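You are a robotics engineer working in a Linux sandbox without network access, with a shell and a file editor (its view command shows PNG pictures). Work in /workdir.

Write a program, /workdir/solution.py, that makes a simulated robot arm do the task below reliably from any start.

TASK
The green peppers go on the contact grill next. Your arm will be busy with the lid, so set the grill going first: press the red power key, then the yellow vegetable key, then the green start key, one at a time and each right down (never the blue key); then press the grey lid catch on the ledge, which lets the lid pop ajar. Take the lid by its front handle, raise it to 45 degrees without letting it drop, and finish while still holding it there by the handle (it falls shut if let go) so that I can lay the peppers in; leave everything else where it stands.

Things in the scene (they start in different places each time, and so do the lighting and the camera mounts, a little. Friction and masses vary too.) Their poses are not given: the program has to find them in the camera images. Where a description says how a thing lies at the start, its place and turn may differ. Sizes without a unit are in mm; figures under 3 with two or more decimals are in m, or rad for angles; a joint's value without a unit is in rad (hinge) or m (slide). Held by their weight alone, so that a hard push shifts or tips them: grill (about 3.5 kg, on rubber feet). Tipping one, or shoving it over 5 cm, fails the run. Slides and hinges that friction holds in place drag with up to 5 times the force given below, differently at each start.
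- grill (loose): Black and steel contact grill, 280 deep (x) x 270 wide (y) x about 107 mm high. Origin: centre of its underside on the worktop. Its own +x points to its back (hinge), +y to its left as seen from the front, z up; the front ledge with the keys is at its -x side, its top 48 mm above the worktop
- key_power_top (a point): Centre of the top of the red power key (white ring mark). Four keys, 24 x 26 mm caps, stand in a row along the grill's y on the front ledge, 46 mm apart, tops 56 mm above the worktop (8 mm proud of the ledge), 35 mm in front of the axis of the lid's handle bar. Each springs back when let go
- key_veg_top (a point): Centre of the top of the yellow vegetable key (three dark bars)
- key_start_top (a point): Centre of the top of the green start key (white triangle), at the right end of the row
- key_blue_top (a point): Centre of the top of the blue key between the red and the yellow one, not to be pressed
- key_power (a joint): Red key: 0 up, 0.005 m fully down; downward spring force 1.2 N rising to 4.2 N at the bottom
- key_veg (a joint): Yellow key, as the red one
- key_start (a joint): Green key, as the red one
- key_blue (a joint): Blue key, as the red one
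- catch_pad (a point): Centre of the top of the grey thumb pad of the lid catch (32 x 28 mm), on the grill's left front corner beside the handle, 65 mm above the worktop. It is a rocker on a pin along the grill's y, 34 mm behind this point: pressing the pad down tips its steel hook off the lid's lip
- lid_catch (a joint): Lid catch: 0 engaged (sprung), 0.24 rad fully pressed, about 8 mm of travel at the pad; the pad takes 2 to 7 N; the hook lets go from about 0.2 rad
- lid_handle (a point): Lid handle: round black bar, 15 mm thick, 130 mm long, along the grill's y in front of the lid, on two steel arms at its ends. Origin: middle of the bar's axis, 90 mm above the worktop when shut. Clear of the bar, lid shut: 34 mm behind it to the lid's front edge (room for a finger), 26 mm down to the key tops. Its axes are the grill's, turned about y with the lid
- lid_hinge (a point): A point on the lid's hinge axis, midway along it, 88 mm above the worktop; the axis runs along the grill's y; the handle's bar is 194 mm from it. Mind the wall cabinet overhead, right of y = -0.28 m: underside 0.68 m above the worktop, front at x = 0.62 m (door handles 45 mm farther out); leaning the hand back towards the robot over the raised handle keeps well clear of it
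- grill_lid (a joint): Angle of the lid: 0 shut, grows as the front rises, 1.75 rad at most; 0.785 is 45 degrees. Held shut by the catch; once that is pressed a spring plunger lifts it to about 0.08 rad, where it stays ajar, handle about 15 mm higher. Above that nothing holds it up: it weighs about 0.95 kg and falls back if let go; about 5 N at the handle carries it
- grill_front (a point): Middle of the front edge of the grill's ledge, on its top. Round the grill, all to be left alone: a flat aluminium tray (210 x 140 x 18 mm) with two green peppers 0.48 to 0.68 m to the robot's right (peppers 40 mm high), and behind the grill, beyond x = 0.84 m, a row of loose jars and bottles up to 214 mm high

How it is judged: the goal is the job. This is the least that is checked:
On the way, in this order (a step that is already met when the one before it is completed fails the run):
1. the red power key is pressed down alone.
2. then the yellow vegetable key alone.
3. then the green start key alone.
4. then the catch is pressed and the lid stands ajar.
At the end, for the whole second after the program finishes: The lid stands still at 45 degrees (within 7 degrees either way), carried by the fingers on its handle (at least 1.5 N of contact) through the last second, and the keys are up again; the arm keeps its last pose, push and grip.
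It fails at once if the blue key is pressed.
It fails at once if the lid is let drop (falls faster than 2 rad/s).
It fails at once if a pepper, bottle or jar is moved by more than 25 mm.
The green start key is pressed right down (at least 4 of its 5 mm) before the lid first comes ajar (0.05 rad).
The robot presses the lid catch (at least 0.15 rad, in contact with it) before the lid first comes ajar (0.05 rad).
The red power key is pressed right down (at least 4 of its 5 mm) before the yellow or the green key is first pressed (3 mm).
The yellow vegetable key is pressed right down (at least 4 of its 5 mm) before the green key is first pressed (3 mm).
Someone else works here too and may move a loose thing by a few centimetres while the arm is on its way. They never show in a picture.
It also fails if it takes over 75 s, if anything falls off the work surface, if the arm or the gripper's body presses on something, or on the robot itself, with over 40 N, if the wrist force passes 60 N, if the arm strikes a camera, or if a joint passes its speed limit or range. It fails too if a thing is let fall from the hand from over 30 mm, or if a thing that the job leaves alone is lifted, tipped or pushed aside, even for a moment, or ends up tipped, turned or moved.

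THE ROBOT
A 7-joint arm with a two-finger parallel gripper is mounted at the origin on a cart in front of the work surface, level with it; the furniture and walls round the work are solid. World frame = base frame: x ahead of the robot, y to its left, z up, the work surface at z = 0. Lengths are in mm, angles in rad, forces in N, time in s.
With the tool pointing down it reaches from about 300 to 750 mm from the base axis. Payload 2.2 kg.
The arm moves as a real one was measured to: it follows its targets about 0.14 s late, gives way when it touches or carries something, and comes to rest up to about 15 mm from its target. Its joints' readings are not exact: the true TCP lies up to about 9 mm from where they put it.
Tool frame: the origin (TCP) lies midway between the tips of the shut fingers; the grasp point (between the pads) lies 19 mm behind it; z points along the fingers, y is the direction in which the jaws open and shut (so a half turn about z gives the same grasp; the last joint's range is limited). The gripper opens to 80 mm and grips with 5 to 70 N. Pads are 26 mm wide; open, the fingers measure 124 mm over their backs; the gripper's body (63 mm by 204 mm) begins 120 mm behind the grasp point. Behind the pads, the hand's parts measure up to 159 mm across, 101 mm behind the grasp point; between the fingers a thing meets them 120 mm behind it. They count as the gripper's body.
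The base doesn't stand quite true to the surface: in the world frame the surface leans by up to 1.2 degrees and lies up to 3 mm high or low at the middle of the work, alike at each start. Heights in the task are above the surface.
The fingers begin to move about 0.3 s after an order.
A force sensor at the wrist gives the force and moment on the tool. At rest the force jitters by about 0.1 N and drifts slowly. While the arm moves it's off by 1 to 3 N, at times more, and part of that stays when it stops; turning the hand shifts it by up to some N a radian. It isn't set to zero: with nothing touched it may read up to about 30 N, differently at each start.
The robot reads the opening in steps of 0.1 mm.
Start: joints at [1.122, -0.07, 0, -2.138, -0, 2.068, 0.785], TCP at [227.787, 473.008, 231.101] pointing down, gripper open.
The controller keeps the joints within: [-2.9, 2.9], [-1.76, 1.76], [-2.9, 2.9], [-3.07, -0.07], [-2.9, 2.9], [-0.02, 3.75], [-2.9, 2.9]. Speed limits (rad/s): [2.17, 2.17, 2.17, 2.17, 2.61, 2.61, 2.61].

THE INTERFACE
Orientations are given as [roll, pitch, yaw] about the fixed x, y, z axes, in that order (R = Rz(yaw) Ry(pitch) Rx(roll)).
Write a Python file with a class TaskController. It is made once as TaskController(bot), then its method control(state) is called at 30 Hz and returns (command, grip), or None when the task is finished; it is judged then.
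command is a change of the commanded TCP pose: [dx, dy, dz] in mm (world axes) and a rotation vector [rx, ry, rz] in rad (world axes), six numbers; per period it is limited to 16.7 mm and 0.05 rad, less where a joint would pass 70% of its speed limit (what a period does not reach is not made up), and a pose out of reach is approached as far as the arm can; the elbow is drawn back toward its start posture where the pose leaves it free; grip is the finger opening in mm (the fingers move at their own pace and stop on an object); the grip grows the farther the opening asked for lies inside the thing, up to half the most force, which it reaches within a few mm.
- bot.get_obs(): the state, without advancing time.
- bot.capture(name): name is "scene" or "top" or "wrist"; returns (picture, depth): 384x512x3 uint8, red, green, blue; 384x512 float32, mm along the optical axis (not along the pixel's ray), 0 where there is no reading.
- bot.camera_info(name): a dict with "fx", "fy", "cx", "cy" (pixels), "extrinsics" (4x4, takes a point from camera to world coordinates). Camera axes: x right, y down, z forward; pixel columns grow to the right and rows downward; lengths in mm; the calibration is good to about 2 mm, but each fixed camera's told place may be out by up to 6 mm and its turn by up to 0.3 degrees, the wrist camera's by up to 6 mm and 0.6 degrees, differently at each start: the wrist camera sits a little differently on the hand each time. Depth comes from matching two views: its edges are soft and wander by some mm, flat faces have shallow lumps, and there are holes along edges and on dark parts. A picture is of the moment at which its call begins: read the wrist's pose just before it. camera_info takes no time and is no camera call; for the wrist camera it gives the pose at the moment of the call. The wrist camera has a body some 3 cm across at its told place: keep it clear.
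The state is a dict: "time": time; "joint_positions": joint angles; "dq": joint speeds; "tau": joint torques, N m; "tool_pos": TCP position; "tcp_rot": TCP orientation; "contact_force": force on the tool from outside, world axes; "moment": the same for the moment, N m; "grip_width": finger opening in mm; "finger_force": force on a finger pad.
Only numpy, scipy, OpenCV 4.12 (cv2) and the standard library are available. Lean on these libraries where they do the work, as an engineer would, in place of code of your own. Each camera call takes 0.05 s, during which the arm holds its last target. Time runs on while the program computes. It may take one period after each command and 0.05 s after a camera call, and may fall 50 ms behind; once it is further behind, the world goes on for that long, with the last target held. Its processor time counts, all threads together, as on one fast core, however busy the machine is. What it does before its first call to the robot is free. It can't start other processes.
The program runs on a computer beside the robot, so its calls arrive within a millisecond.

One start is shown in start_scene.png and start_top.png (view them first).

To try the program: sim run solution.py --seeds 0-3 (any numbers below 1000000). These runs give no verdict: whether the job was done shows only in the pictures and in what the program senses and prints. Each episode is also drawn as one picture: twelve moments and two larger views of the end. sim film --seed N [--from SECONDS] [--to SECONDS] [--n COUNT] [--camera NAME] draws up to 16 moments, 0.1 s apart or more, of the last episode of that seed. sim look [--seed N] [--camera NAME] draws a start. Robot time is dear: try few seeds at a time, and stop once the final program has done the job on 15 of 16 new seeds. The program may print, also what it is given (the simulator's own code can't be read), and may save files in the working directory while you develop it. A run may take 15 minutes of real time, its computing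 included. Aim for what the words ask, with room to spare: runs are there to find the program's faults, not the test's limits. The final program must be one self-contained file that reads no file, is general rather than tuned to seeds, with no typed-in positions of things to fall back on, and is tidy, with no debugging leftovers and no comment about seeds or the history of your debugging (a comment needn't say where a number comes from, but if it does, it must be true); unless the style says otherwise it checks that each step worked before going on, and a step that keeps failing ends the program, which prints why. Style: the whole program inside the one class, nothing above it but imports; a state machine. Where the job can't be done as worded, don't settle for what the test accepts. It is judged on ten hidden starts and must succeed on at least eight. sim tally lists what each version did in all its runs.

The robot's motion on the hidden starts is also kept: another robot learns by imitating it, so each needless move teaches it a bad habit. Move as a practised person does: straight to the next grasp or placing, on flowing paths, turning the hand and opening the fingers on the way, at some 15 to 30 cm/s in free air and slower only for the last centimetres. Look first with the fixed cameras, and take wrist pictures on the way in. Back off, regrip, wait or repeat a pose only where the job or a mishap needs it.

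View /workdir/start_scene.png

View /workdir/start_top.png

```bash
cd /workdir; ls -la; sim --help; sim run --help; sim look --help; sim film --help; nproc; python3 -c "import matplotlib; print('mpl')"
```

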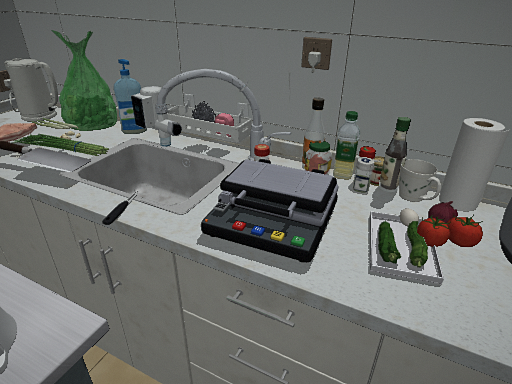

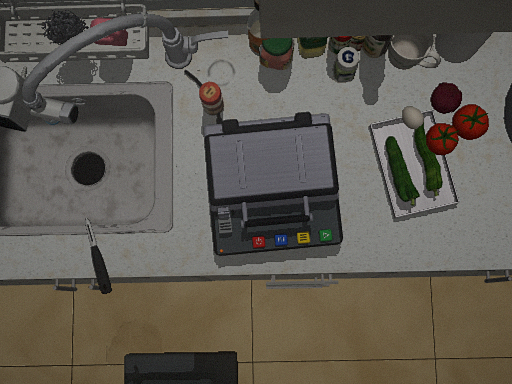

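```text
total 668
drwxr-xr-x  3 agent agent   4096 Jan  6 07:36 .
drwxr-xr-x 23 root  root    4096 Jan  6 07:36 ..
drwxr-xr-x  2 agent agent   4096 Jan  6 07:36 pics
-rw-r--r--  1 agent agent 316817 Jan  1  1970 start_scene.png
-rw-r--r--  1 agent agent 349950 Jan  1  1970 start_top.png
usage: sim [-h] {run,look,film,tally} ...

positional arguments:
  {run,look,film,tally}

options:
  -h, --help            show this help message and exit
usage: sim run [-h] [--seeds SEEDS] [--film] program

positional arguments:
  program

options:
  -h, --help     show this help message and exit
  --seeds SEEDS
  --film
usage: sim look [-h] [--seed SEED] [--camera CAMERA]

options:
  -h, --help       show this help message and exit
  --seed SEED
  --camera CAMERA
usage: sim film [-h] [--seed SEED] [--from START] [--to STOP] [--n N]
                [--camera CAMERA]

options:
  -h, --help       show this help message and exit
  --seed SEED
  --from START
  --to STOP
  --n N
  --camera CAMERA
4
Traceback (most recent call last):
  File "<string>", line 1, in <module>
    import matplotlib; print('mpl')
    ^^^^^^^^^^^^^^^^^
ModuleNotFoundError: No module named 'matplotlib'
```

```bash
cd /workdir; mkdir -p data; cat > cap.py <<'E'
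import numpy as np, pickle, time, os
class TaskController:
    def __init__(s,bot):
        s.bot=bot
    def control(s,st):
        d={'st':st}
        for n in ('top','scene','wrist'):
            i=s.bot.camera_info(n); d[n]=(s.bot.capture(n),i)
            print(n,i)
        print(st)
        k=len(os.listdir('data'))
        pickle.dump(d,open(f'data/s{k}.pkl','wb'))
        return None
E
sim run cap.py --seeds 0; ls data pics; sim tally
```

```text
seed 0: ran (1.45 s)
  peaks (forces smoothed over 0.04 s; joint_speed as a share of its limit): {'wrist_N': 0.03, 'joint_speed': 0.0}
  printed:
    top {'fx': 652.6913691311942, 'fy': 652.6913691311942, 'cx': 254.68537291502764, 'cy': 202.65777397549382, 'extrinsics': array([[ 2.59283503e-03, -9.84727110e-01,  1.74085600e-01,
             3.19645940e+02],
           [-9.99905278e-01, -4.90616152e-03, -1.28594257e-02,
            -2.33162347e+02],
           [ 1.35171171e-02, -1.74035767e-01, -9.84646555e-01,
             1.37566038e+03],
           [ 0.00000000e+00,  0.00000000e+00,  0.00000000e+00,
             1.00000000e+00]])}
    scene {'fx': 357.8266257314005, 'fy': 357.8266257314005, 'cx': 252.62566126738508, 'cy': 190.62447581549077, 'extrinsics': array([[ 4.29872640e-01, -4.78765388e-01,  7.65501938e-01,
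            -1.13860791e+02],
           [-9.02712106e-01, -2.11091690e-01,  3.74901522e-01,
            -5.93448242e+02],
           [-1.78987749e-02, -8.52187774e-01, -5.22929854e-01,
             5.13863617e+02],
           [ 0.00000000e+00,  0.00000000e+00,  0.00000000e+00,
             1.00000000e+00]])}
    wrist {'fx': 318.0835887120351, 'fy': 318.0835887120351, 'cx': 253.51734891456218, 'cy': 194.65619955021143, 'extrinsics': array([[ 8.99969671e-01, -4.18630867e-01, -1.21666708e-01,
             2.58251941e+02],
           [-4.35952465e-01, -8.64084370e-01, -2.51602167e-01,
             5.52293200e+02],
           [ 1.98132758e-04,  2.79475221e-01, -9.60152885e-01,
             4.15820764e+02],
           [ 0.00000000e+00,  0.00000000e+00,  0.00000000e+00,
             1.00000000e+00]])}
    {'time': 0.0, 'joint_positions': array([ 1.12199530e+00, -6.92509821e-02, -7.19523828e-04, -2.13745786e+00,
           -7.53426995e-09,  2.06790221e+00,  7.85008944e-01]), 'dq': array([-0.0026529 , -0.00114566, -0.00193584, -0.00055012,  0.00118377,
            0.00418205,  0.00055044]), 'tau': array([ 2.06622131e-01, -2.76369825e+01,  2.36526376e-01,  2.27277563e+01,
            5.65890744e-01,  2.41937492e+00, -6.97482610e-03]), 'tool_pos': array([228.20025347, 473.00308576, 230.90098854]), 'tcp_rot': array([-3.14154288e+00,  3.04684576e-04,  1.12126858e+00]), 'contact_force': array([ 2.39881001,  4.38995612, -7.33910677]), 'moment': array([ 0.10150196, -0.13872194, -0.05159524]), 'finger_force': 0.0, 'grip_width': 80.497}
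1 run
data:
s0.pkl

pics:
version 1, cap.py: 1 runs, on seeds 0; peak wrist force 0 N, highest fall 0 mm, largest shift of a thing to be left alone 0 mm
The program as it stands hasn't run.
```

```bash
cd /workdir; sed -i '/print/d' cap.py; sim run cap.py --seeds 1-5 | grep seed; ls data pics . ; cat > v.py <<'E'
import pickle,cv2,numpy as np
rows=[];rs=[]
for k in range(6):
    d=pickle.load(open(f'data/s{k}.pkl','rb'))
    rows.append(d['top'][0][0]); rs.append(d['scene'][0][0])
    print(d['top'][1]['extrinsics'][:3,3],d['wrist'][1]['extrinsics'][:3,3],d['st']['tool_pos'])
cv2.imwrite('a.png',np.vstack([np.hstack(rows[:3]),np.hstack(rows[3:])])[...,::-1])
d=pickle.load(open('data/s0.pkl','rb'))
im,dp=d['top'][0]
c=im[100:280,180:370]; z=dp[100:280,180:370]
zc=cv2.applyColorMap(np.clip((z-1230)*1.2,0,255).astype(np.uint8),cv2.COLORMAP_JET)
cv2.imwrite('b.png',cv2.resize(np.hstack([c[...,::-1],zc]),None,fx=4,fy=4,interpolation=cv2.INTER_CUBIC))
cv2.imwrite('c.png',d['wrist'][0][0][...,::-1])
E
python3 v.py
```

View /workdir/a.png

View /workdir/b.png

View /workdir/c.png

```text
seed 1: ran (1.45 s)
seed 2: ran (1.45 s)
seed 3: ran (1.45 s)
seed 4: ran (1.45 s)
seed 5: ran (1.45 s)
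.:
cap.py
data
pics
start_scene.png
start_top.png

data:
s0.pkl
s1.pkl
s2.pkl
s3.pkl
s4.pkl
s5.pkl

pics:
[ 319.64593966 -233.16234655 1375.66038083] [258.25194066 552.29319999 415.82076427] [228.20025347 473.00308576 230.90098854]
[ 305.67319404 -251.10221398 1400.23696618] [258.2365118  552.29381759 415.82797875] [228.19917244 473.00978807 230.89956987]
[ 320.92783588 -251.58539389 1395.17200424] [258.24695907 552.29380822 415.82484472] [228.200479   473.0062333  230.89912484]
[ 319.42594618 -243.90268536 1371.29693658] [258.25042708 552.29433495 415.82627388] [228.20174799 473.00441218 230.89677624]
[ 321.61891482 -245.73409363 1367.91692684] [258.25463482 552.29475093 415.82704731] [228.20107685 473.0079089  230.90071184]
[ 296.01243208 -245.21226188 1397.89930774] [258.23701961 552.29314673 415.82477897] [228.19768906 473.00120375 230.89695224]
```

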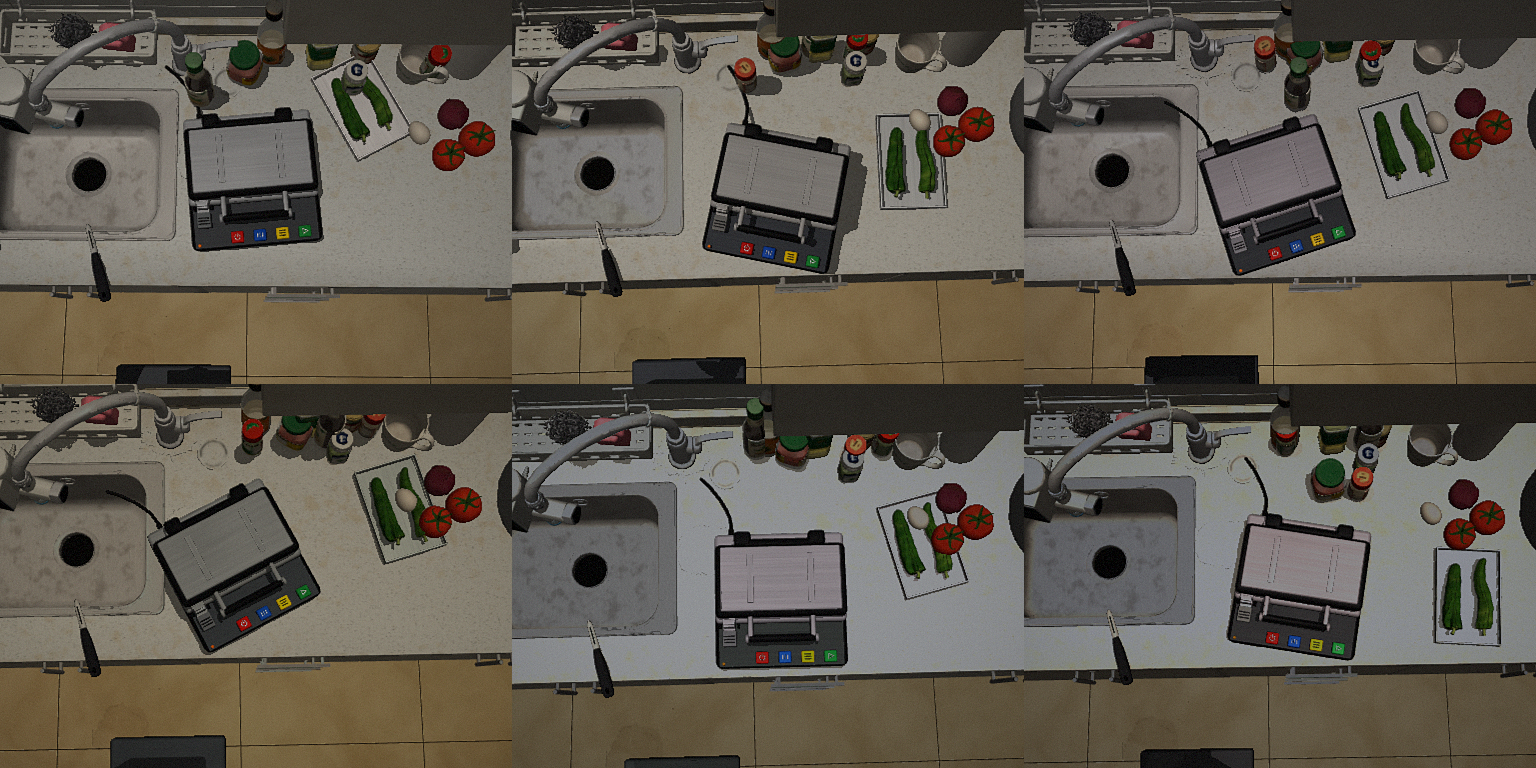

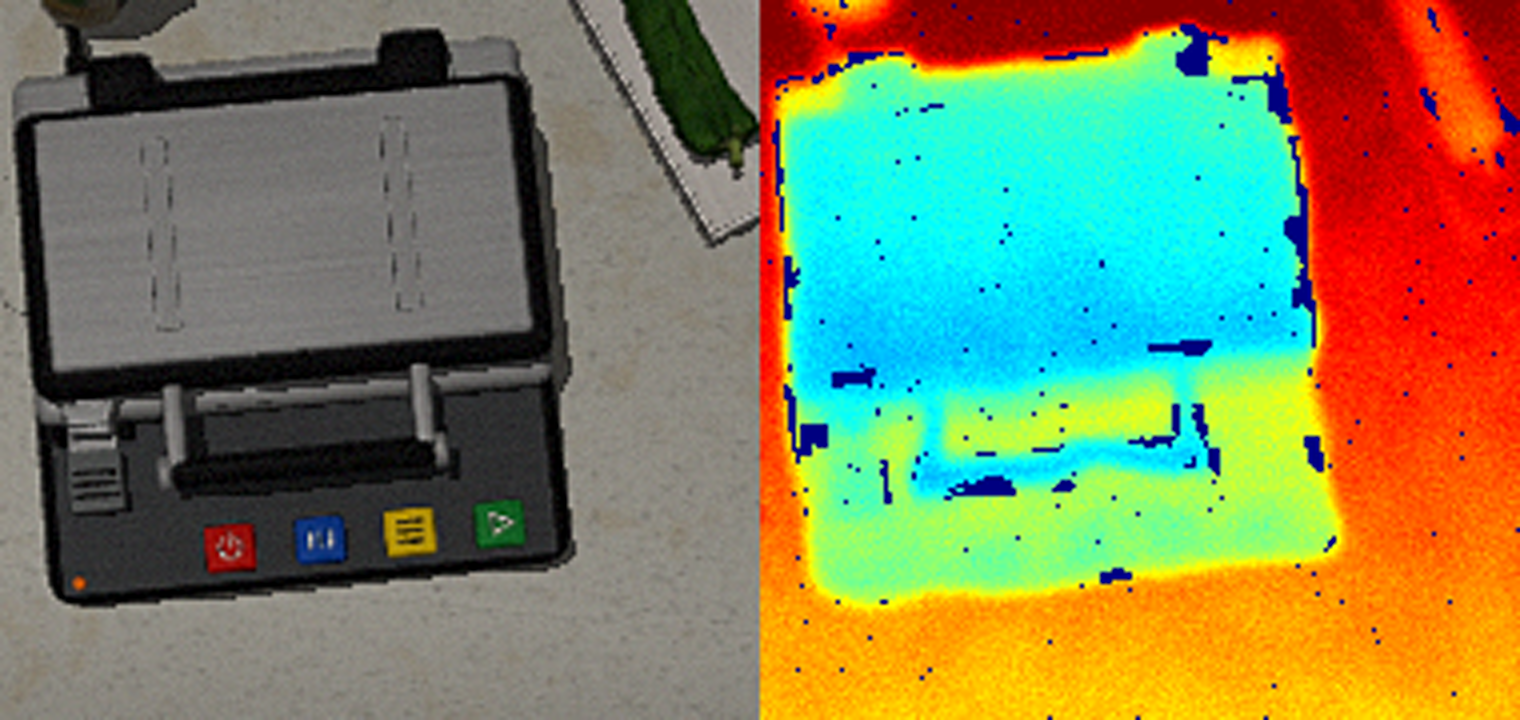

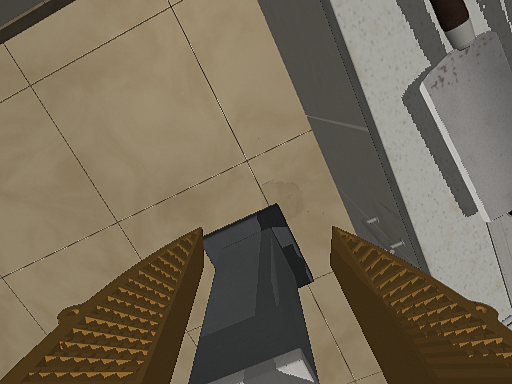

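```bash
cd /workdir; cat > k.py <<'E'
import pickle,cv2,numpy as np
for k in range(6):
    d=pickle.load(open(f'data/s{k}.pkl','rb'))
    for cam in('top','scene'):
        (im,dp),ci=d[cam]; E=ci['extrinsics']
        hsv=cv2.cvtColor(im,cv2.COLOR_RGB2HSV).astype(int);h,s,v=hsv[...,0],hsv[...,1],hsv[...,2]
        print(k,cam)
        for n,(c,w) in dict(r=(0,8),b=(110,12),y=(25,7),g=(67,14)).items():
            m=(abs((h-c+90)%180-90)<=w)&(s>130)&(v>45)
            N,L,S,C=cv2.connectedComponentsWithStats(m.astype(np.uint8))
            for i in range(1,N):
                if not 25<S[i,4]<200: continue
                z=np.median(dp[(L==i)&(dp>0)])
                p=E[:3,:3]@np.array([(C[i,0]-ci['cx'])/ci['fx'],(C[i,1]-ci['cy'])/ci['fy'],1])*z+E[:3,3]
                if 35<p[2]<75 and -450<p[1]<0 and p[0]<650: print('  ',n,S[i,4],p.round(1),np.median(hsv[L==i],0))
E
python3 k.py 2>/dev/null
```

```text
0 top
   r 136 [ 483.9 -215.    47.2] [  1. 236. 143.]
   b 126 [ 488.1 -260.5   49.2] [110. 226. 120.]
   y 147 [ 492.  -306.7   49.9] [ 24. 242. 167.]
   g 114 [ 497.  -352.6   47.3] [ 66. 208.  90.]
0 scene
   r 78 [ 472.6 -221.8   57.4] [  0.5 186.  166. ]
   b 83 [ 476.9 -266.7   57.5] [112. 179. 152.]
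   y 93 [ 481.5 -312.1   58.3] [ 24. 165. 177.]
   g 57 [ 487.  -357.5   59.2] [ 65. 147. 133.]
1 top
   r 126 [ 443.3 -217.6   57.8] [  1. 239. 136.]
   b 127 [ 433.2 -262.3   59.7] [111. 219. 123.]
   y 141 [ 422.6 -307.3   59.3] [ 23. 250. 166.]
   g 109 [ 412.7 -352.    58. ] [ 66. 207.  97.]
1 scene
   r 88 [ 432.2 -217.8   51.9] [  1.  214.5 154.5]
   b 93 [ 420.3 -263.1   53.8] [112. 210. 147.]
   y 115 [ 412.1 -307.    52.6] [ 23. 179. 171.]
   g 97 [ 400.  -352.3   53.6] [ 66. 170. 125.]
2 top
   r 130 [ 429.8 -253.9   50.6] [  1.  227.  142.5]
   b 119 [ 444.  -297.8   51.1] [110. 203. 122.]
   y 142 [ 457.2 -341.1   55.6] [ 23.  222.  157.5]
   g 118 [ 471.  -384.9   55. ] [ 67.  196.  109.5]
2 scene
   r 94 [ 421.7 -251.5   56.2] [  1. 215. 168.]
   b 100 [ 435.  -294.3   56.9] [111. 210. 145.]
   y 101 [ 450.  -337.1   56.9] [ 23. 180. 173.]
   g 91 [ 463.2 -380.6   57.5] [ 66. 169. 147.]
3 top
   r 136 [ 445.5 -243.8   47.7] [  1. 242. 149.]
   b 129 [ 466.4 -284.6   47.7] [109. 223. 119.]
   y 146 [ 486.8 -325.7   51.1] [ 26.  243.  164.5]
   g 116 [ 508.2 -366.4   51. ] [ 65.  212.5  93.5]
3 scene
   r 87 [ 446.6 -253.7   53.5] [  1. 216. 195.]
   b 92 [ 468.7 -293.6   52.9] [110.  206.5 156. ]
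   y 106 [ 489.1 -334.3   53.6] [ 23.  178.  189.5]
   g 85 [ 508.3 -375.8   54.4] [ 65. 170. 122.]
4 top
   r 142 [ 412.7 -258.7   49.9] [  1.  222.5 145.5]
   b 137 [ 413.  -304.2   52.2] [109. 219. 148.]
   y 145 [ 412.2 -349.5   52.1] [ 30. 236. 148.]
   g 131 [ 412.5 -396.1   50.6] [ 66. 205. 115.]
4 scene
   r 103 [ 411.5 -261.1   55.5] [  1. 200. 189.]
   b 106 [ 409.9 -307.6   57.5] [111. 192. 167.]
   y 121 [ 411.  -352.5   56.9] [ 26. 168. 177.]
   g 105 [ 410.4 -398.8   58.1] [ 65. 153. 144.]
5 top
   r 130 [ 437.3 -250.2   52.4] [  1. 230. 140.]
   b 125 [ 429.6 -295.4   52.4] [110. 216. 143.]
   y 134 [ 421.  -340.7   51.4] [ 30. 217. 144.]
   g 118 [ 413.3 -385.9   52.1] [ 66. 192. 129.]
5 scene
   r 101 [ 436.3 -251.4   53.3] [  0. 212. 204.]
   b 103 [ 429.6 -295.8   52.9] [111. 209. 194.]
   y 126 [ 422.2 -340.5   54. ] [ 26.  169.  199.5]
   g 113 [ 412.9 -386.1   54.6] [ 66. 168. 178.]
```

```bash
cd /workdir; cat > ex.py <<'E'
import numpy as np, pickle
from scipy.spatial.transform import Rotation as R
class TaskController:
    def __init__(s,bot):
        s.bot=bot; s.log=[]; s.pics=[]; s.p=None; s.k=0
    def control(s,st):
        t=st['time']
        if s.p is None:
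            s.p=st['tool_pos'].copy(); s.y=st['tcp_rot'][2]
            s.W=[(0,np.r_[s.p,s.y]),(3.2,[412,-260,150,np.pi/2]),(4,[412,-260,150,np.pi/2]),(4.8,[412,-260,85,np.pi/2]),(5.6,[412,-260,85,np.pi/2]),(6.4,[412,-350,85,np.pi/2]),(7.2,[412,-350,85,np.pi/2]),(8.2,[440,-200,150,np.pi/2]),(9,[440,-200,150,np.pi/2])]
            s.ct=[0.0,1.6,2.0,2.3,2.6,3.9,5.5,7.1,8.9]
        s.log.append(dict(st,cmd=np.r_[s.p,s.y]))
        if s.ct and t>=s.ct[0]:
            s.ct.pop(0); d={'st':s.bot.get_obs()}
            for n in ('wrist','scene') if t>3 else ('wrist',):
                i=s.bot.camera_info(n); d[n]=(s.bot.capture(n),i)
            s.pics.append(d)
        s.k+=1; t=s.bot.get_obs()['time']
        if t>9.05:
            pickle.dump((s.log,s.pics),open('ex.pkl','wb')); return None
        w=np.array(s.W[-1][1],float)
        for (a,A),(b,B) in zip(s.W,s.W[1:]):
            if a<=t<b:
                u=(t-a)/(b-a); u=u*u*(3-2*u); w=np.array(A)+(np.array(B)-A)*u
        d=w[:3]-s.p; n=np.linalg.norm(d); d*=min(1,16/max(n,1e-9)); dy=w[3]-s.y
        s.p=s.p+d; s.y=w[3]
        return np.r_[d,0,0,dy],0
E
sim run ex.py --seeds 4; cat > v.py <<'E'
import pickle,cv2,numpy as np
np.set_printoptions(precision=2,suppress=True,linewidth=200)
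log,pics=pickle.load(open('ex.pkl','rb'))
for l in log[::4]: print('%.2f'%l['time'],l['cmd'],l['tool_pos']-l['cmd'][:3],l['tcp_rot'],l['contact_force'],l['grip_width'])
ims=[p['wrist'][0][0] for p in pics]
cv2.imwrite('a.png',np.vstack([np.hstack(ims[i:i+3]) for i in (0,3,6)])[...,::-1])
cv2.imwrite('b.png',np.vstack([np.hstack([p['scene'][0][0] for p in pics[i:i+2]]) for i in (5,7)])[...,::-1])
E
python3 v.py
```

View /workdir/a.png

View /workdir/b.png

```text
seed 4: ran (10.38 s)
  peaks (forces smoothed over 0.04 s; joint_speed as a share of its limit): {'wrist_N': 1.92, 'joint_speed': 0.42}
seed 4 drawn, picture: /workdir/pics/film_7_4.png
1 run
0.00 [228.2  473.01 230.9    1.12] [0. 0. 0.] [-3.14  0.    1.12] [-5.4  -0.55 -1.58] 80.497
0.18 [229.37 468.33 230.38   1.12] [-1.    4.59  0.51] [-3.14  0.    1.12] [-5.39 -0.56 -1.2 ] 80.497
0.32 [232.27 456.79 229.11   1.13] [-2.6  14.12  0.42] [-3.14  0.    1.12] [-5.46 -0.16 -0.99] 80.497
0.45 [236.74 438.96 227.14   1.14] [-3.99 24.57 -2.03] [-3.14  0.01  1.12] [-5.64  1.08 -1.33] 74.336
0.58 [242.62 415.49 224.55   1.16] [-4.49 33.29 -3.75] [-3.14  0.02  1.13] [-5.67  0.57 -1.79] 61.509
0.72 [249.76 387.02 221.41   1.17] [-4.49 39.82 -3.21] [-3.13  0.03  1.14] [-5.87  0.35 -1.55] 48.177
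0.85 [258.01 354.14 217.78   1.19] [-4.   44.04 -1.44] [-3.13  0.03  1.16] [-5.13  1.03 -1.56] 34.845
0.98 [267.18 317.56 213.74   1.22] [-3.54 46.65  0.2 ] [-3.13  0.03  1.18] [-5.04 -0.57 -1.51] 21.513
1.12 [277.13 277.87 209.36   1.24] [-3.26 48.16  1.27] [-3.13  0.03  1.2 ] [-4.38  0.19 -1.22] 8.181000000000001
1.25 [287.71 235.69 204.71   1.27] [-3.05 48.8   1.95] [-3.13  0.03  1.22] [-4.55 -0.16 -1.61] 0.606
1.38 [298.74 191.7  199.85   1.29] [-2.65 49.    2.39] [-3.13  0.03  1.25] [-3.93  0.16 -2.85] 0.505
1.52 [310.06 146.53 194.87   1.32] [-2.38 48.76  2.59] [-3.13  0.03  1.28] [-4.76 -1.28 -2.69] 0.505
1.70 [322.53  96.81 189.38   1.36] [-0.57 36.25  1.47] [-3.12  0.02  1.31] [-4.35 -2.66 -2.15] 0.505
1.83 [337.24  38.14 182.91   1.39] [-6.9  54.39  3.93] [-3.13  0.02  1.34] [-3.84  1.07 -1.17] 0.505
1.97 [348.4   -6.36 177.99   1.42] [-7.43 48.62  3.65] [-3.12  0.01  1.37] [-3.37 -1.15 -1.24] 0.505
2.15 [362.75 -63.58 171.68   1.45] [-13.33  48.75   3.32] [-3.13 -0.01  1.41] [-5.28  0.38 -1.52] 0.505
2.28 [ 373.02 -104.55  167.16    1.48] [-16.13  52.48   4.82] [-3.14 -0.02  1.44] [-4.96 -1.3  -1.56] 0.505
2.47 [ 385.4  -153.93  161.71    1.51] [-17.04  51.12   6.67] [ 3.13 -0.04  1.47] [-4.39 -1.46 -1.25] 0.505
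2.60 [ 393.25 -185.23  158.25    1.52] [-15.13  44.78   6.35] [ 3.12 -0.03  1.5 ] [-4.68 -2.44 -1.75] 0.505
2.78 [ 402.12 -220.59  154.35    1.55] [-13.48  38.46   5.01] [ 3.12 -0.02  1.53] [-4.72 -1.86 -1.49] 0.505
2.92 [ 406.96 -239.88  152.22    1.56] [-10.94  32.16   4.16] [ 3.12 -0.02  1.54] [-3.74 -1.16 -1.52] 0.505
3.05 [ 410.26 -253.06  150.77    1.57] [-8.58 24.39  3.47] [ 3.13 -0.02  1.55] [-3.81 -2.08 -2.69] 0.505
3.18 [ 411.87 -259.47  150.06    1.57] [-6.53 15.34  2.  ] [ 3.13 -0.01  1.56] [-2.98 -2.38 -1.31] 0.505
3.32 [ 412.   -260.    150.      1.57] [-4.95  7.2   0.36] [ 3.14 -0.01  1.56] [-3.23 -2.27 -0.91] 0.505
3.45 [ 412.   -260.    150.      1.57] [-4.22  5.19 -0.61] [-3.14 -0.    1.57] [-3.07 -1.93 -1.62] 0.505
3.58 [ 412.   -260.    150.      1.57] [-3.98  5.57 -0.73] [-3.14  0.    1.57] [-3.46 -1.41 -1.52] 0.505
3.72 [ 412.   -260.    150.      1.57] [-3.88  5.5  -0.13] [-3.14  0.    1.57] [-3.59 -1.46 -1.53] 0.505
3.85 [ 412.   -260.    150.      1.57] [-3.99  5.12  0.41] [-3.14  0.    1.57] [-3.87 -1.39 -1.42] 0.505
4.08 [ 412.   -260.    149.27    1.57] [-4.4   4.62  1.22] [-3.14  0.    1.57] [-3.95 -1.54 -1.82] 0.505
4.22 [ 412.   -260.    141.33    1.57] [-3.96  4.71  8.46] [-3.14  0.    1.57] [-3.55 -1.61 -1.29] 0.505
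4.35 [ 412.   -260.    127.51    1.57] [-1.91  3.86 18.23] [-3.14  0.    1.57] [-3.99 -1.76 -1.24] 0.505
4.48 [ 412.   -260.    111.44    1.57] [-0.2   2.99 23.12] [3.14 0.   1.57] [-3.9  -1.63 -1.81] 0.505
4.62 [ 412.   -260.     96.72    1.57] [-0.06  2.85 21.22] [-3.14  0.    1.57] [-3.63 -1.35 -1.9 ] 0.505
4.75 [ 412.   -260.     86.97    1.57] [-0.63  2.69 14.37] [-3.14  0.01  1.57] [-3.34 -2.21 -1.47] 0.505
4.88 [ 412.   -260.     85.      1.57] [-1.29  2.09  4.44] [-3.13  0.01  1.57] [-3.61 -1.3  -1.99] 0.505
5.02 [ 412.   -260.     85.      1.57] [-1.8   1.61 -0.34] [-3.13  0.01  1.57] [-3.7  -1.46 -2.22] 0.505
5.15 [ 412.   -260.     85.      1.57] [-1.81  1.47 -0.72] [-3.13  0.01  1.57] [-3.87 -1.12 -1.61] 0.505
5.28 [ 412.   -260.     85.      1.57] [-1.85  1.28 -0.87] [-3.13  0.01  1.57] [-3.81 -1.55 -1.5 ] 0.505
5.42 [ 412.   -260.     85.      1.57] [-1.8   1.35 -1.04] [-3.13  0.01  1.57] [-3.76 -1.3  -1.54] 0.505
5.65 [ 412.   -260.12   85.      1.57] [-1.67  1.69 -1.27] [-3.13  0.01  1.57] [-3.7  -1.42 -1.69] 0.505
5.78 [ 412.   -268.31   85.      1.57] [-1.83  9.38 -1.31] [-3.13  0.01  1.57] [-3.59 -1.05 -1.58] 0.505
5.92 [ 412.   -285.87   85.      1.57] [-3.56 21.81 -0.69] [-3.13  0.01  1.57] [-4.11 -0.92 -2.04] 0.505
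6.05 [ 412.   -307.82   85.      1.57] [-4.89 28.78  1.67] [-3.14  0.01  1.57] [-3.36 -0.77 -1.98] 0.505
6.18 [ 412.   -329.13   85.      1.57] [-5.54 27.46  3.54] [3.14 0.01 1.57] [-4.28 -1.56 -1.51] 0.505
6.32 [ 412.   -344.81   85.      1.57] [-6.54 20.59  3.67] [3.14 0.01 1.57] [-4.53 -2.4  -1.48] 0.505
6.45 [ 412.   -350.     85.      1.57] [-6.68  8.77  2.45] [3.14 0.02 1.56] [-4.   -2.43 -2.11] 0.505
6.58 [ 412.   -350.     85.      1.57] [-5.69  1.42  0.45] [-3.14  0.02  1.56] [-4.22 -1.95 -1.67] 0.505
6.72 [ 412.   -350.     85.      1.57] [-3.78  1.74 -0.94] [-3.14  0.02  1.57] [-3.58 -1.71 -1.93] 0.505
6.85 [ 412.   -350.     85.      1.57] [-2.4   3.33 -1.27] [-3.14  0.01  1.57] [-3.64 -1.43 -1.61] 0.505
6.98 [ 412.   -350.     85.      1.57] [-1.86  3.82 -1.45] [-3.14  0.01  1.57] [-3.45 -1.82 -1.61] 0.505
7.12 [ 412.   -350.     85.      1.57] [-1.7   3.86 -1.59] [3.14 0.01 1.57] [-3.76 -1.86 -1.68] 0.505
7.35 [ 413.05 -344.35   87.45    1.57] [-2.42 -1.51 -4.24] [3.14 0.01 1.57] [-3.76 -1.98 -1.57] 0.505
7.48 [ 416.38 -326.56   95.16    1.57] [ -3.32 -15.02 -12.36] [3.14 0.   1.58] [-4.76 -2.61 -1.61] 0.505
7.62 [ 421.19 -300.78  106.33    1.57] [ -0.97 -27.86 -21.03] [-3.14 -0.    1.58] [-4.13 -2.44 -1.74] 0.505
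7.75 [ 426.7  -271.24  119.13    1.57] [  2.93 -36.09 -24.39] [-3.14 -0.01  1.58] [-3.37 -2.61 -2.14] 0.505
7.88 [ 432.11 -242.26  131.69    1.57] [  6.1  -35.76 -22.89] [-3.14 -0.01  1.58] [-1.34 -1.81 -1.3 ] 0.505
8.02 [ 436.63 -218.08  142.17    1.57] [  8.19 -28.15 -18.31] [-3.14 -0.01  1.58] [-4.23 -1.14 -0.8 ] 0.505
8.15 [ 439.45 -202.95  148.72    1.57] [  9.22 -16.43 -12.17] [ 3.14 -0.01  1.58] [-3.54 -2.02 -0.77] 0.505
8.28 [ 440.   -200.    150.      1.57] [ 9.86 -3.12 -5.53] [ 3.14 -0.01  1.58] [-3.47 -0.27 -0.78] 0.505
8.42 [ 440.   -200.    150.      1.57] [ 8.85  0.93 -3.3 ] [ 3.14 -0.01  1.58] [-4.25 -1.72 -1.64] 0.505
8.55 [ 440.   -200.    150.      1.57] [ 7.72  1.43 -4.13] [ 3.14 -0.01  1.58] [-3.96 -1.71 -1.98] 0.505
8.68 [ 440.   -200.    150.      1.57] [ 7.27  1.64 -4.55] [ 3.14 -0.01  1.58] [-3.69 -1.96 -1.74] 0.505
8.82 [ 440.   -200.    150.      1.57] [ 7.24  1.64 -4.57] [ 3.14 -0.01  1.58] [-3.65 -2.04 -1.86] 0.505
9.05 [ 440.   -200.    150.      1.57] [ 7.25  1.65 -4.57] [ 3.14 -0.01  1.58] [-3.76 -1.93 -1.75] 0.505
```

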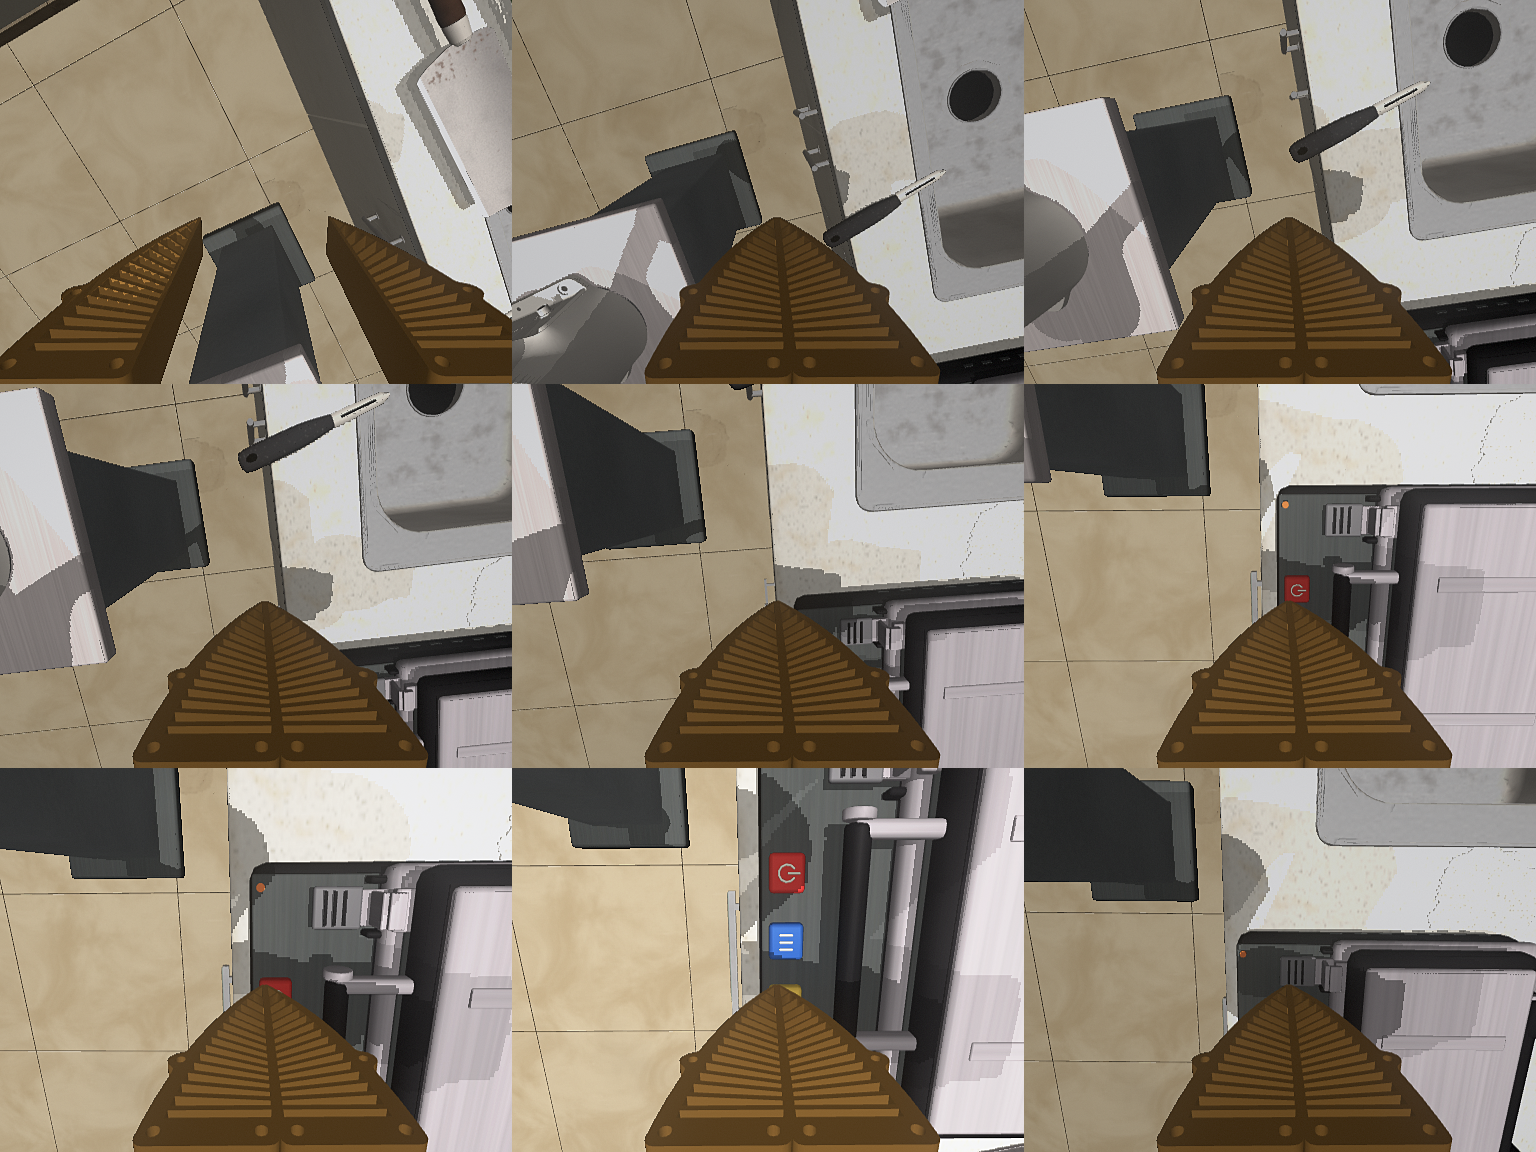

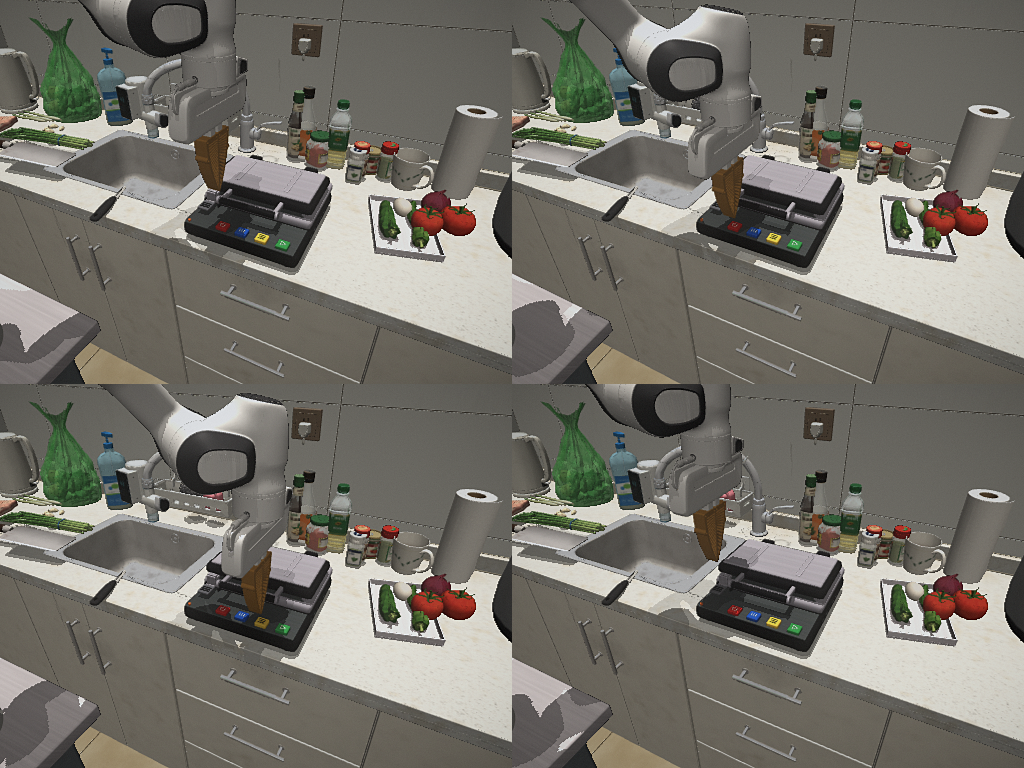

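```bash
cd /workdir; cat > m.py <<'E'
import pickle,cv2,numpy as np
from scipy.spatial.transform import Rotation as R
np.set_printoptions(precision=2,suppress=True,linewidth=200)
log,pics=pickle.load(open('ex.pkl','rb'))
def cloud(d,cam):
    (im,dp),ci=d[cam];E=ci['extrinsics'];v,u=np.mgrid[:384,:512]
    return im,dp,np.stack([(u-ci['cx'])/ci['fx']*dp,(v-ci['cy'])/ci['fy']*dp,dp],-1)@E[:3,:3].T+E[:3,3]
def tool(d,P): return (P-d['st']['tool_pos'])@R.from_euler('xyz',d['st']['tcp_rot']).as_matrix()
d=pics[5]; im,dp,P=cloud(d,'wrist'); T=tool(d,P)
print('cam',tool(d,d['wrist'][1]['extrinsics'][:3,3]))
for r in list(range(212,236,2))+list(range(236,384,12)):
    print(r,dp[r,262:268],T[r,264],im[r,264])
out=[]
for k in (5,6,7):
    d=pics[k]; im,dp,P=cloud(d,'wrist')
    zc=cv2.applyColorMap(np.clip((P[...,2]-30)*2.5,0,255).astype(np.uint8),cv2.COLORMAP_JET);zc[dp==0]=0
    out.append(cv2.resize(np.vstack([im[60:300,200:440,::-1],zc[60:300,200:440]]),None,fx=2.5,fy=2.5,interpolation=cv2.INTER_CUBIC))
cv2.imwrite('a.png',np.hstack(out))
for k in range(6):
    d=pickle.load(open(f'data/s{k}.pkl','rb')); im,dp,P=cloud(d,'wrist'); T=tool(d,P)
    m=(dp>0)&(dp<230); print(k,[ (T[m&(abs(T[...,2]-z)<4)&(T[...,1]*s>0)].mean(0).round(1)) for z in (-20,-60) for s in (1,-1)])
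cv2.imwrite('b.png',cv2.resize(pics[8]['scene'][0][0][60:260,130:330,::-1],None,fx=5,fy=5,interpolation=cv2.INTER_CUBIC))
E
python3 m.py
```

View /workdir/a.png

View /workdir/b.png

```text
cam [  84.42   -7.4  -184.95]
212 [298.71 299.83 299.   297.59 298.52 299.99] [-14.73   2.36  97.6 ] [126  38  35]
214 [298.85 296.89 297.58 297.51 298.86 297.89] [-16.06   2.32  95.75] [126  38  35]
216 [253.47   0.     0.   251.29 253.97 260.14] [  84.42   -7.4  -184.95] [120  39  33]
218 [201.45 201.02 199.97 200.79 200.53 203.76] [14.48 -0.88  2.97] [68 52 29]
220 [195.11 194.75 195.41 194.5  195.35 195.01] [14.9  -1.03 -1.66] [72 53 30]
222 [193.32 192.67 191.49 190.95 190.73 191.9 ] [15.14 -1.16 -5.67] [73 54 30]
224 [193.55 189.85 189.73 188.7  187.89 187.7 ] [14.63 -1.22 -7.65] [72 53 30]
226 [191.77 190.35 185.53 185.86 183.37 184.72] [ 15.05  -1.35 -11.91] [71 52 28]
228 [185.31 184.71 183.02 181.2  181.5  181.12] [ 14.88  -1.44 -14.56] [72 53 29]
230 [180.86 180.45 179.98 178.76 178.17 179.03] [ 14.95  -1.54 -17.71] [73 53 30]
232 [179.8  177.63 177.75 177.32 176.33 176.97] [ 14.74  -1.61 -20.1 ] [71 51 28]
234 [178.65 176.65 174.86 175.5  173.53 174.38] [ 14.82  -1.71 -23.08] [71 52 28]
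236 [175.98 174.16 172.33 170.88 171.52 171.59] [ 14.79  -1.79 -25.73] [71 51 27]
248 [157.42 158.03 158.54 157.29 157.21 156.75] [ 14.61  -2.25 -40.14] [73 53 27]
260 [145.98 146.67 146.3  143.26 144.53 144.53] [ 14.7   -2.66 -52.86] [88 64 30]
272 [137.29 136.27 136.29 136.6  135.43 133.71] [ 14.54  -2.99 -63.33] [100  72  36]
284 [126.22 125.25 126.24 125.53 126.07 125.84] [ 15.12  -3.32 -73.63] [63 43 18]
296 [118.51 118.54 118.38 118.46 119.16 118.37] [ 15.14  -3.58 -81.81] [80 56 25]
308 [109.87 111.52 112.71 112.35   0.   111.85] [ 14.38  -3.77 -87.94] [110  79  37]
320 [103.93 104.01 104.44 104.44 104.71 104.91] [ 15.73  -4.05 -96.15] [69 49 22]
332 [ 98.57  99.66 100.64  99.88  99.56  99.93] [  14.59   -4.17 -100.44] [98 68 31]
344 [96.69 95.76 97.16 95.65 95.25 96.06] [  13.48   -4.29 -104.39] [110  79  38]
356 [89.19 90.42 89.67 89.19 88.9  89.17] [  15.7    -4.54 -111.54] [65 46 20]
368 [87.43 86.45 86.96 84.94 85.41 85.49] [  14.63   -4.63 -114.68] [68 48 23]
380 [82.9  84.43  0.   84.09 82.87 82.37] [  84.42   -7.4  -184.95] [109  78  37]
0 [array([  2.6,  45.8, -19.9]), array([  3.6, -43.9, -20. ]), array([  5.7,  52.2, -60.2]), array([  6.6, -50.2, -60.2])]
1 [array([  1.2,  46.1, -20.3]), array([  2.1, -46. , -20.3]), array([  4. ,  51.2, -60.1]), array([  5.5, -51.5, -60.1])]
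2 [array([  6.4,  43.2, -19.9]), array([  7.9, -44.8, -20.2]), array([  9.4,  50.5, -60.1]), array([ 10.3, -52.3, -60.1])]
3 [array([  3.7,  40.6, -19.7]), array([  3.6, -50.4, -19.9]), array([  6.7,  45.9, -60.2]), array([  7.2, -56. , -60.2])]
4 [array([  7.6,  45.7, -20.2]), array([  8.4, -46. , -20.3]), array([ 10.6,  50.8, -60.2]), array([ 10.8, -52.8, -60.2])]
5 [array([ 10.2,  45.4, -20.4]), array([ 11.8, -44.9, -20.4]), array([ 12.3,  51. , -60.1]), array([ 14.3, -50.8, -60. ])]
```

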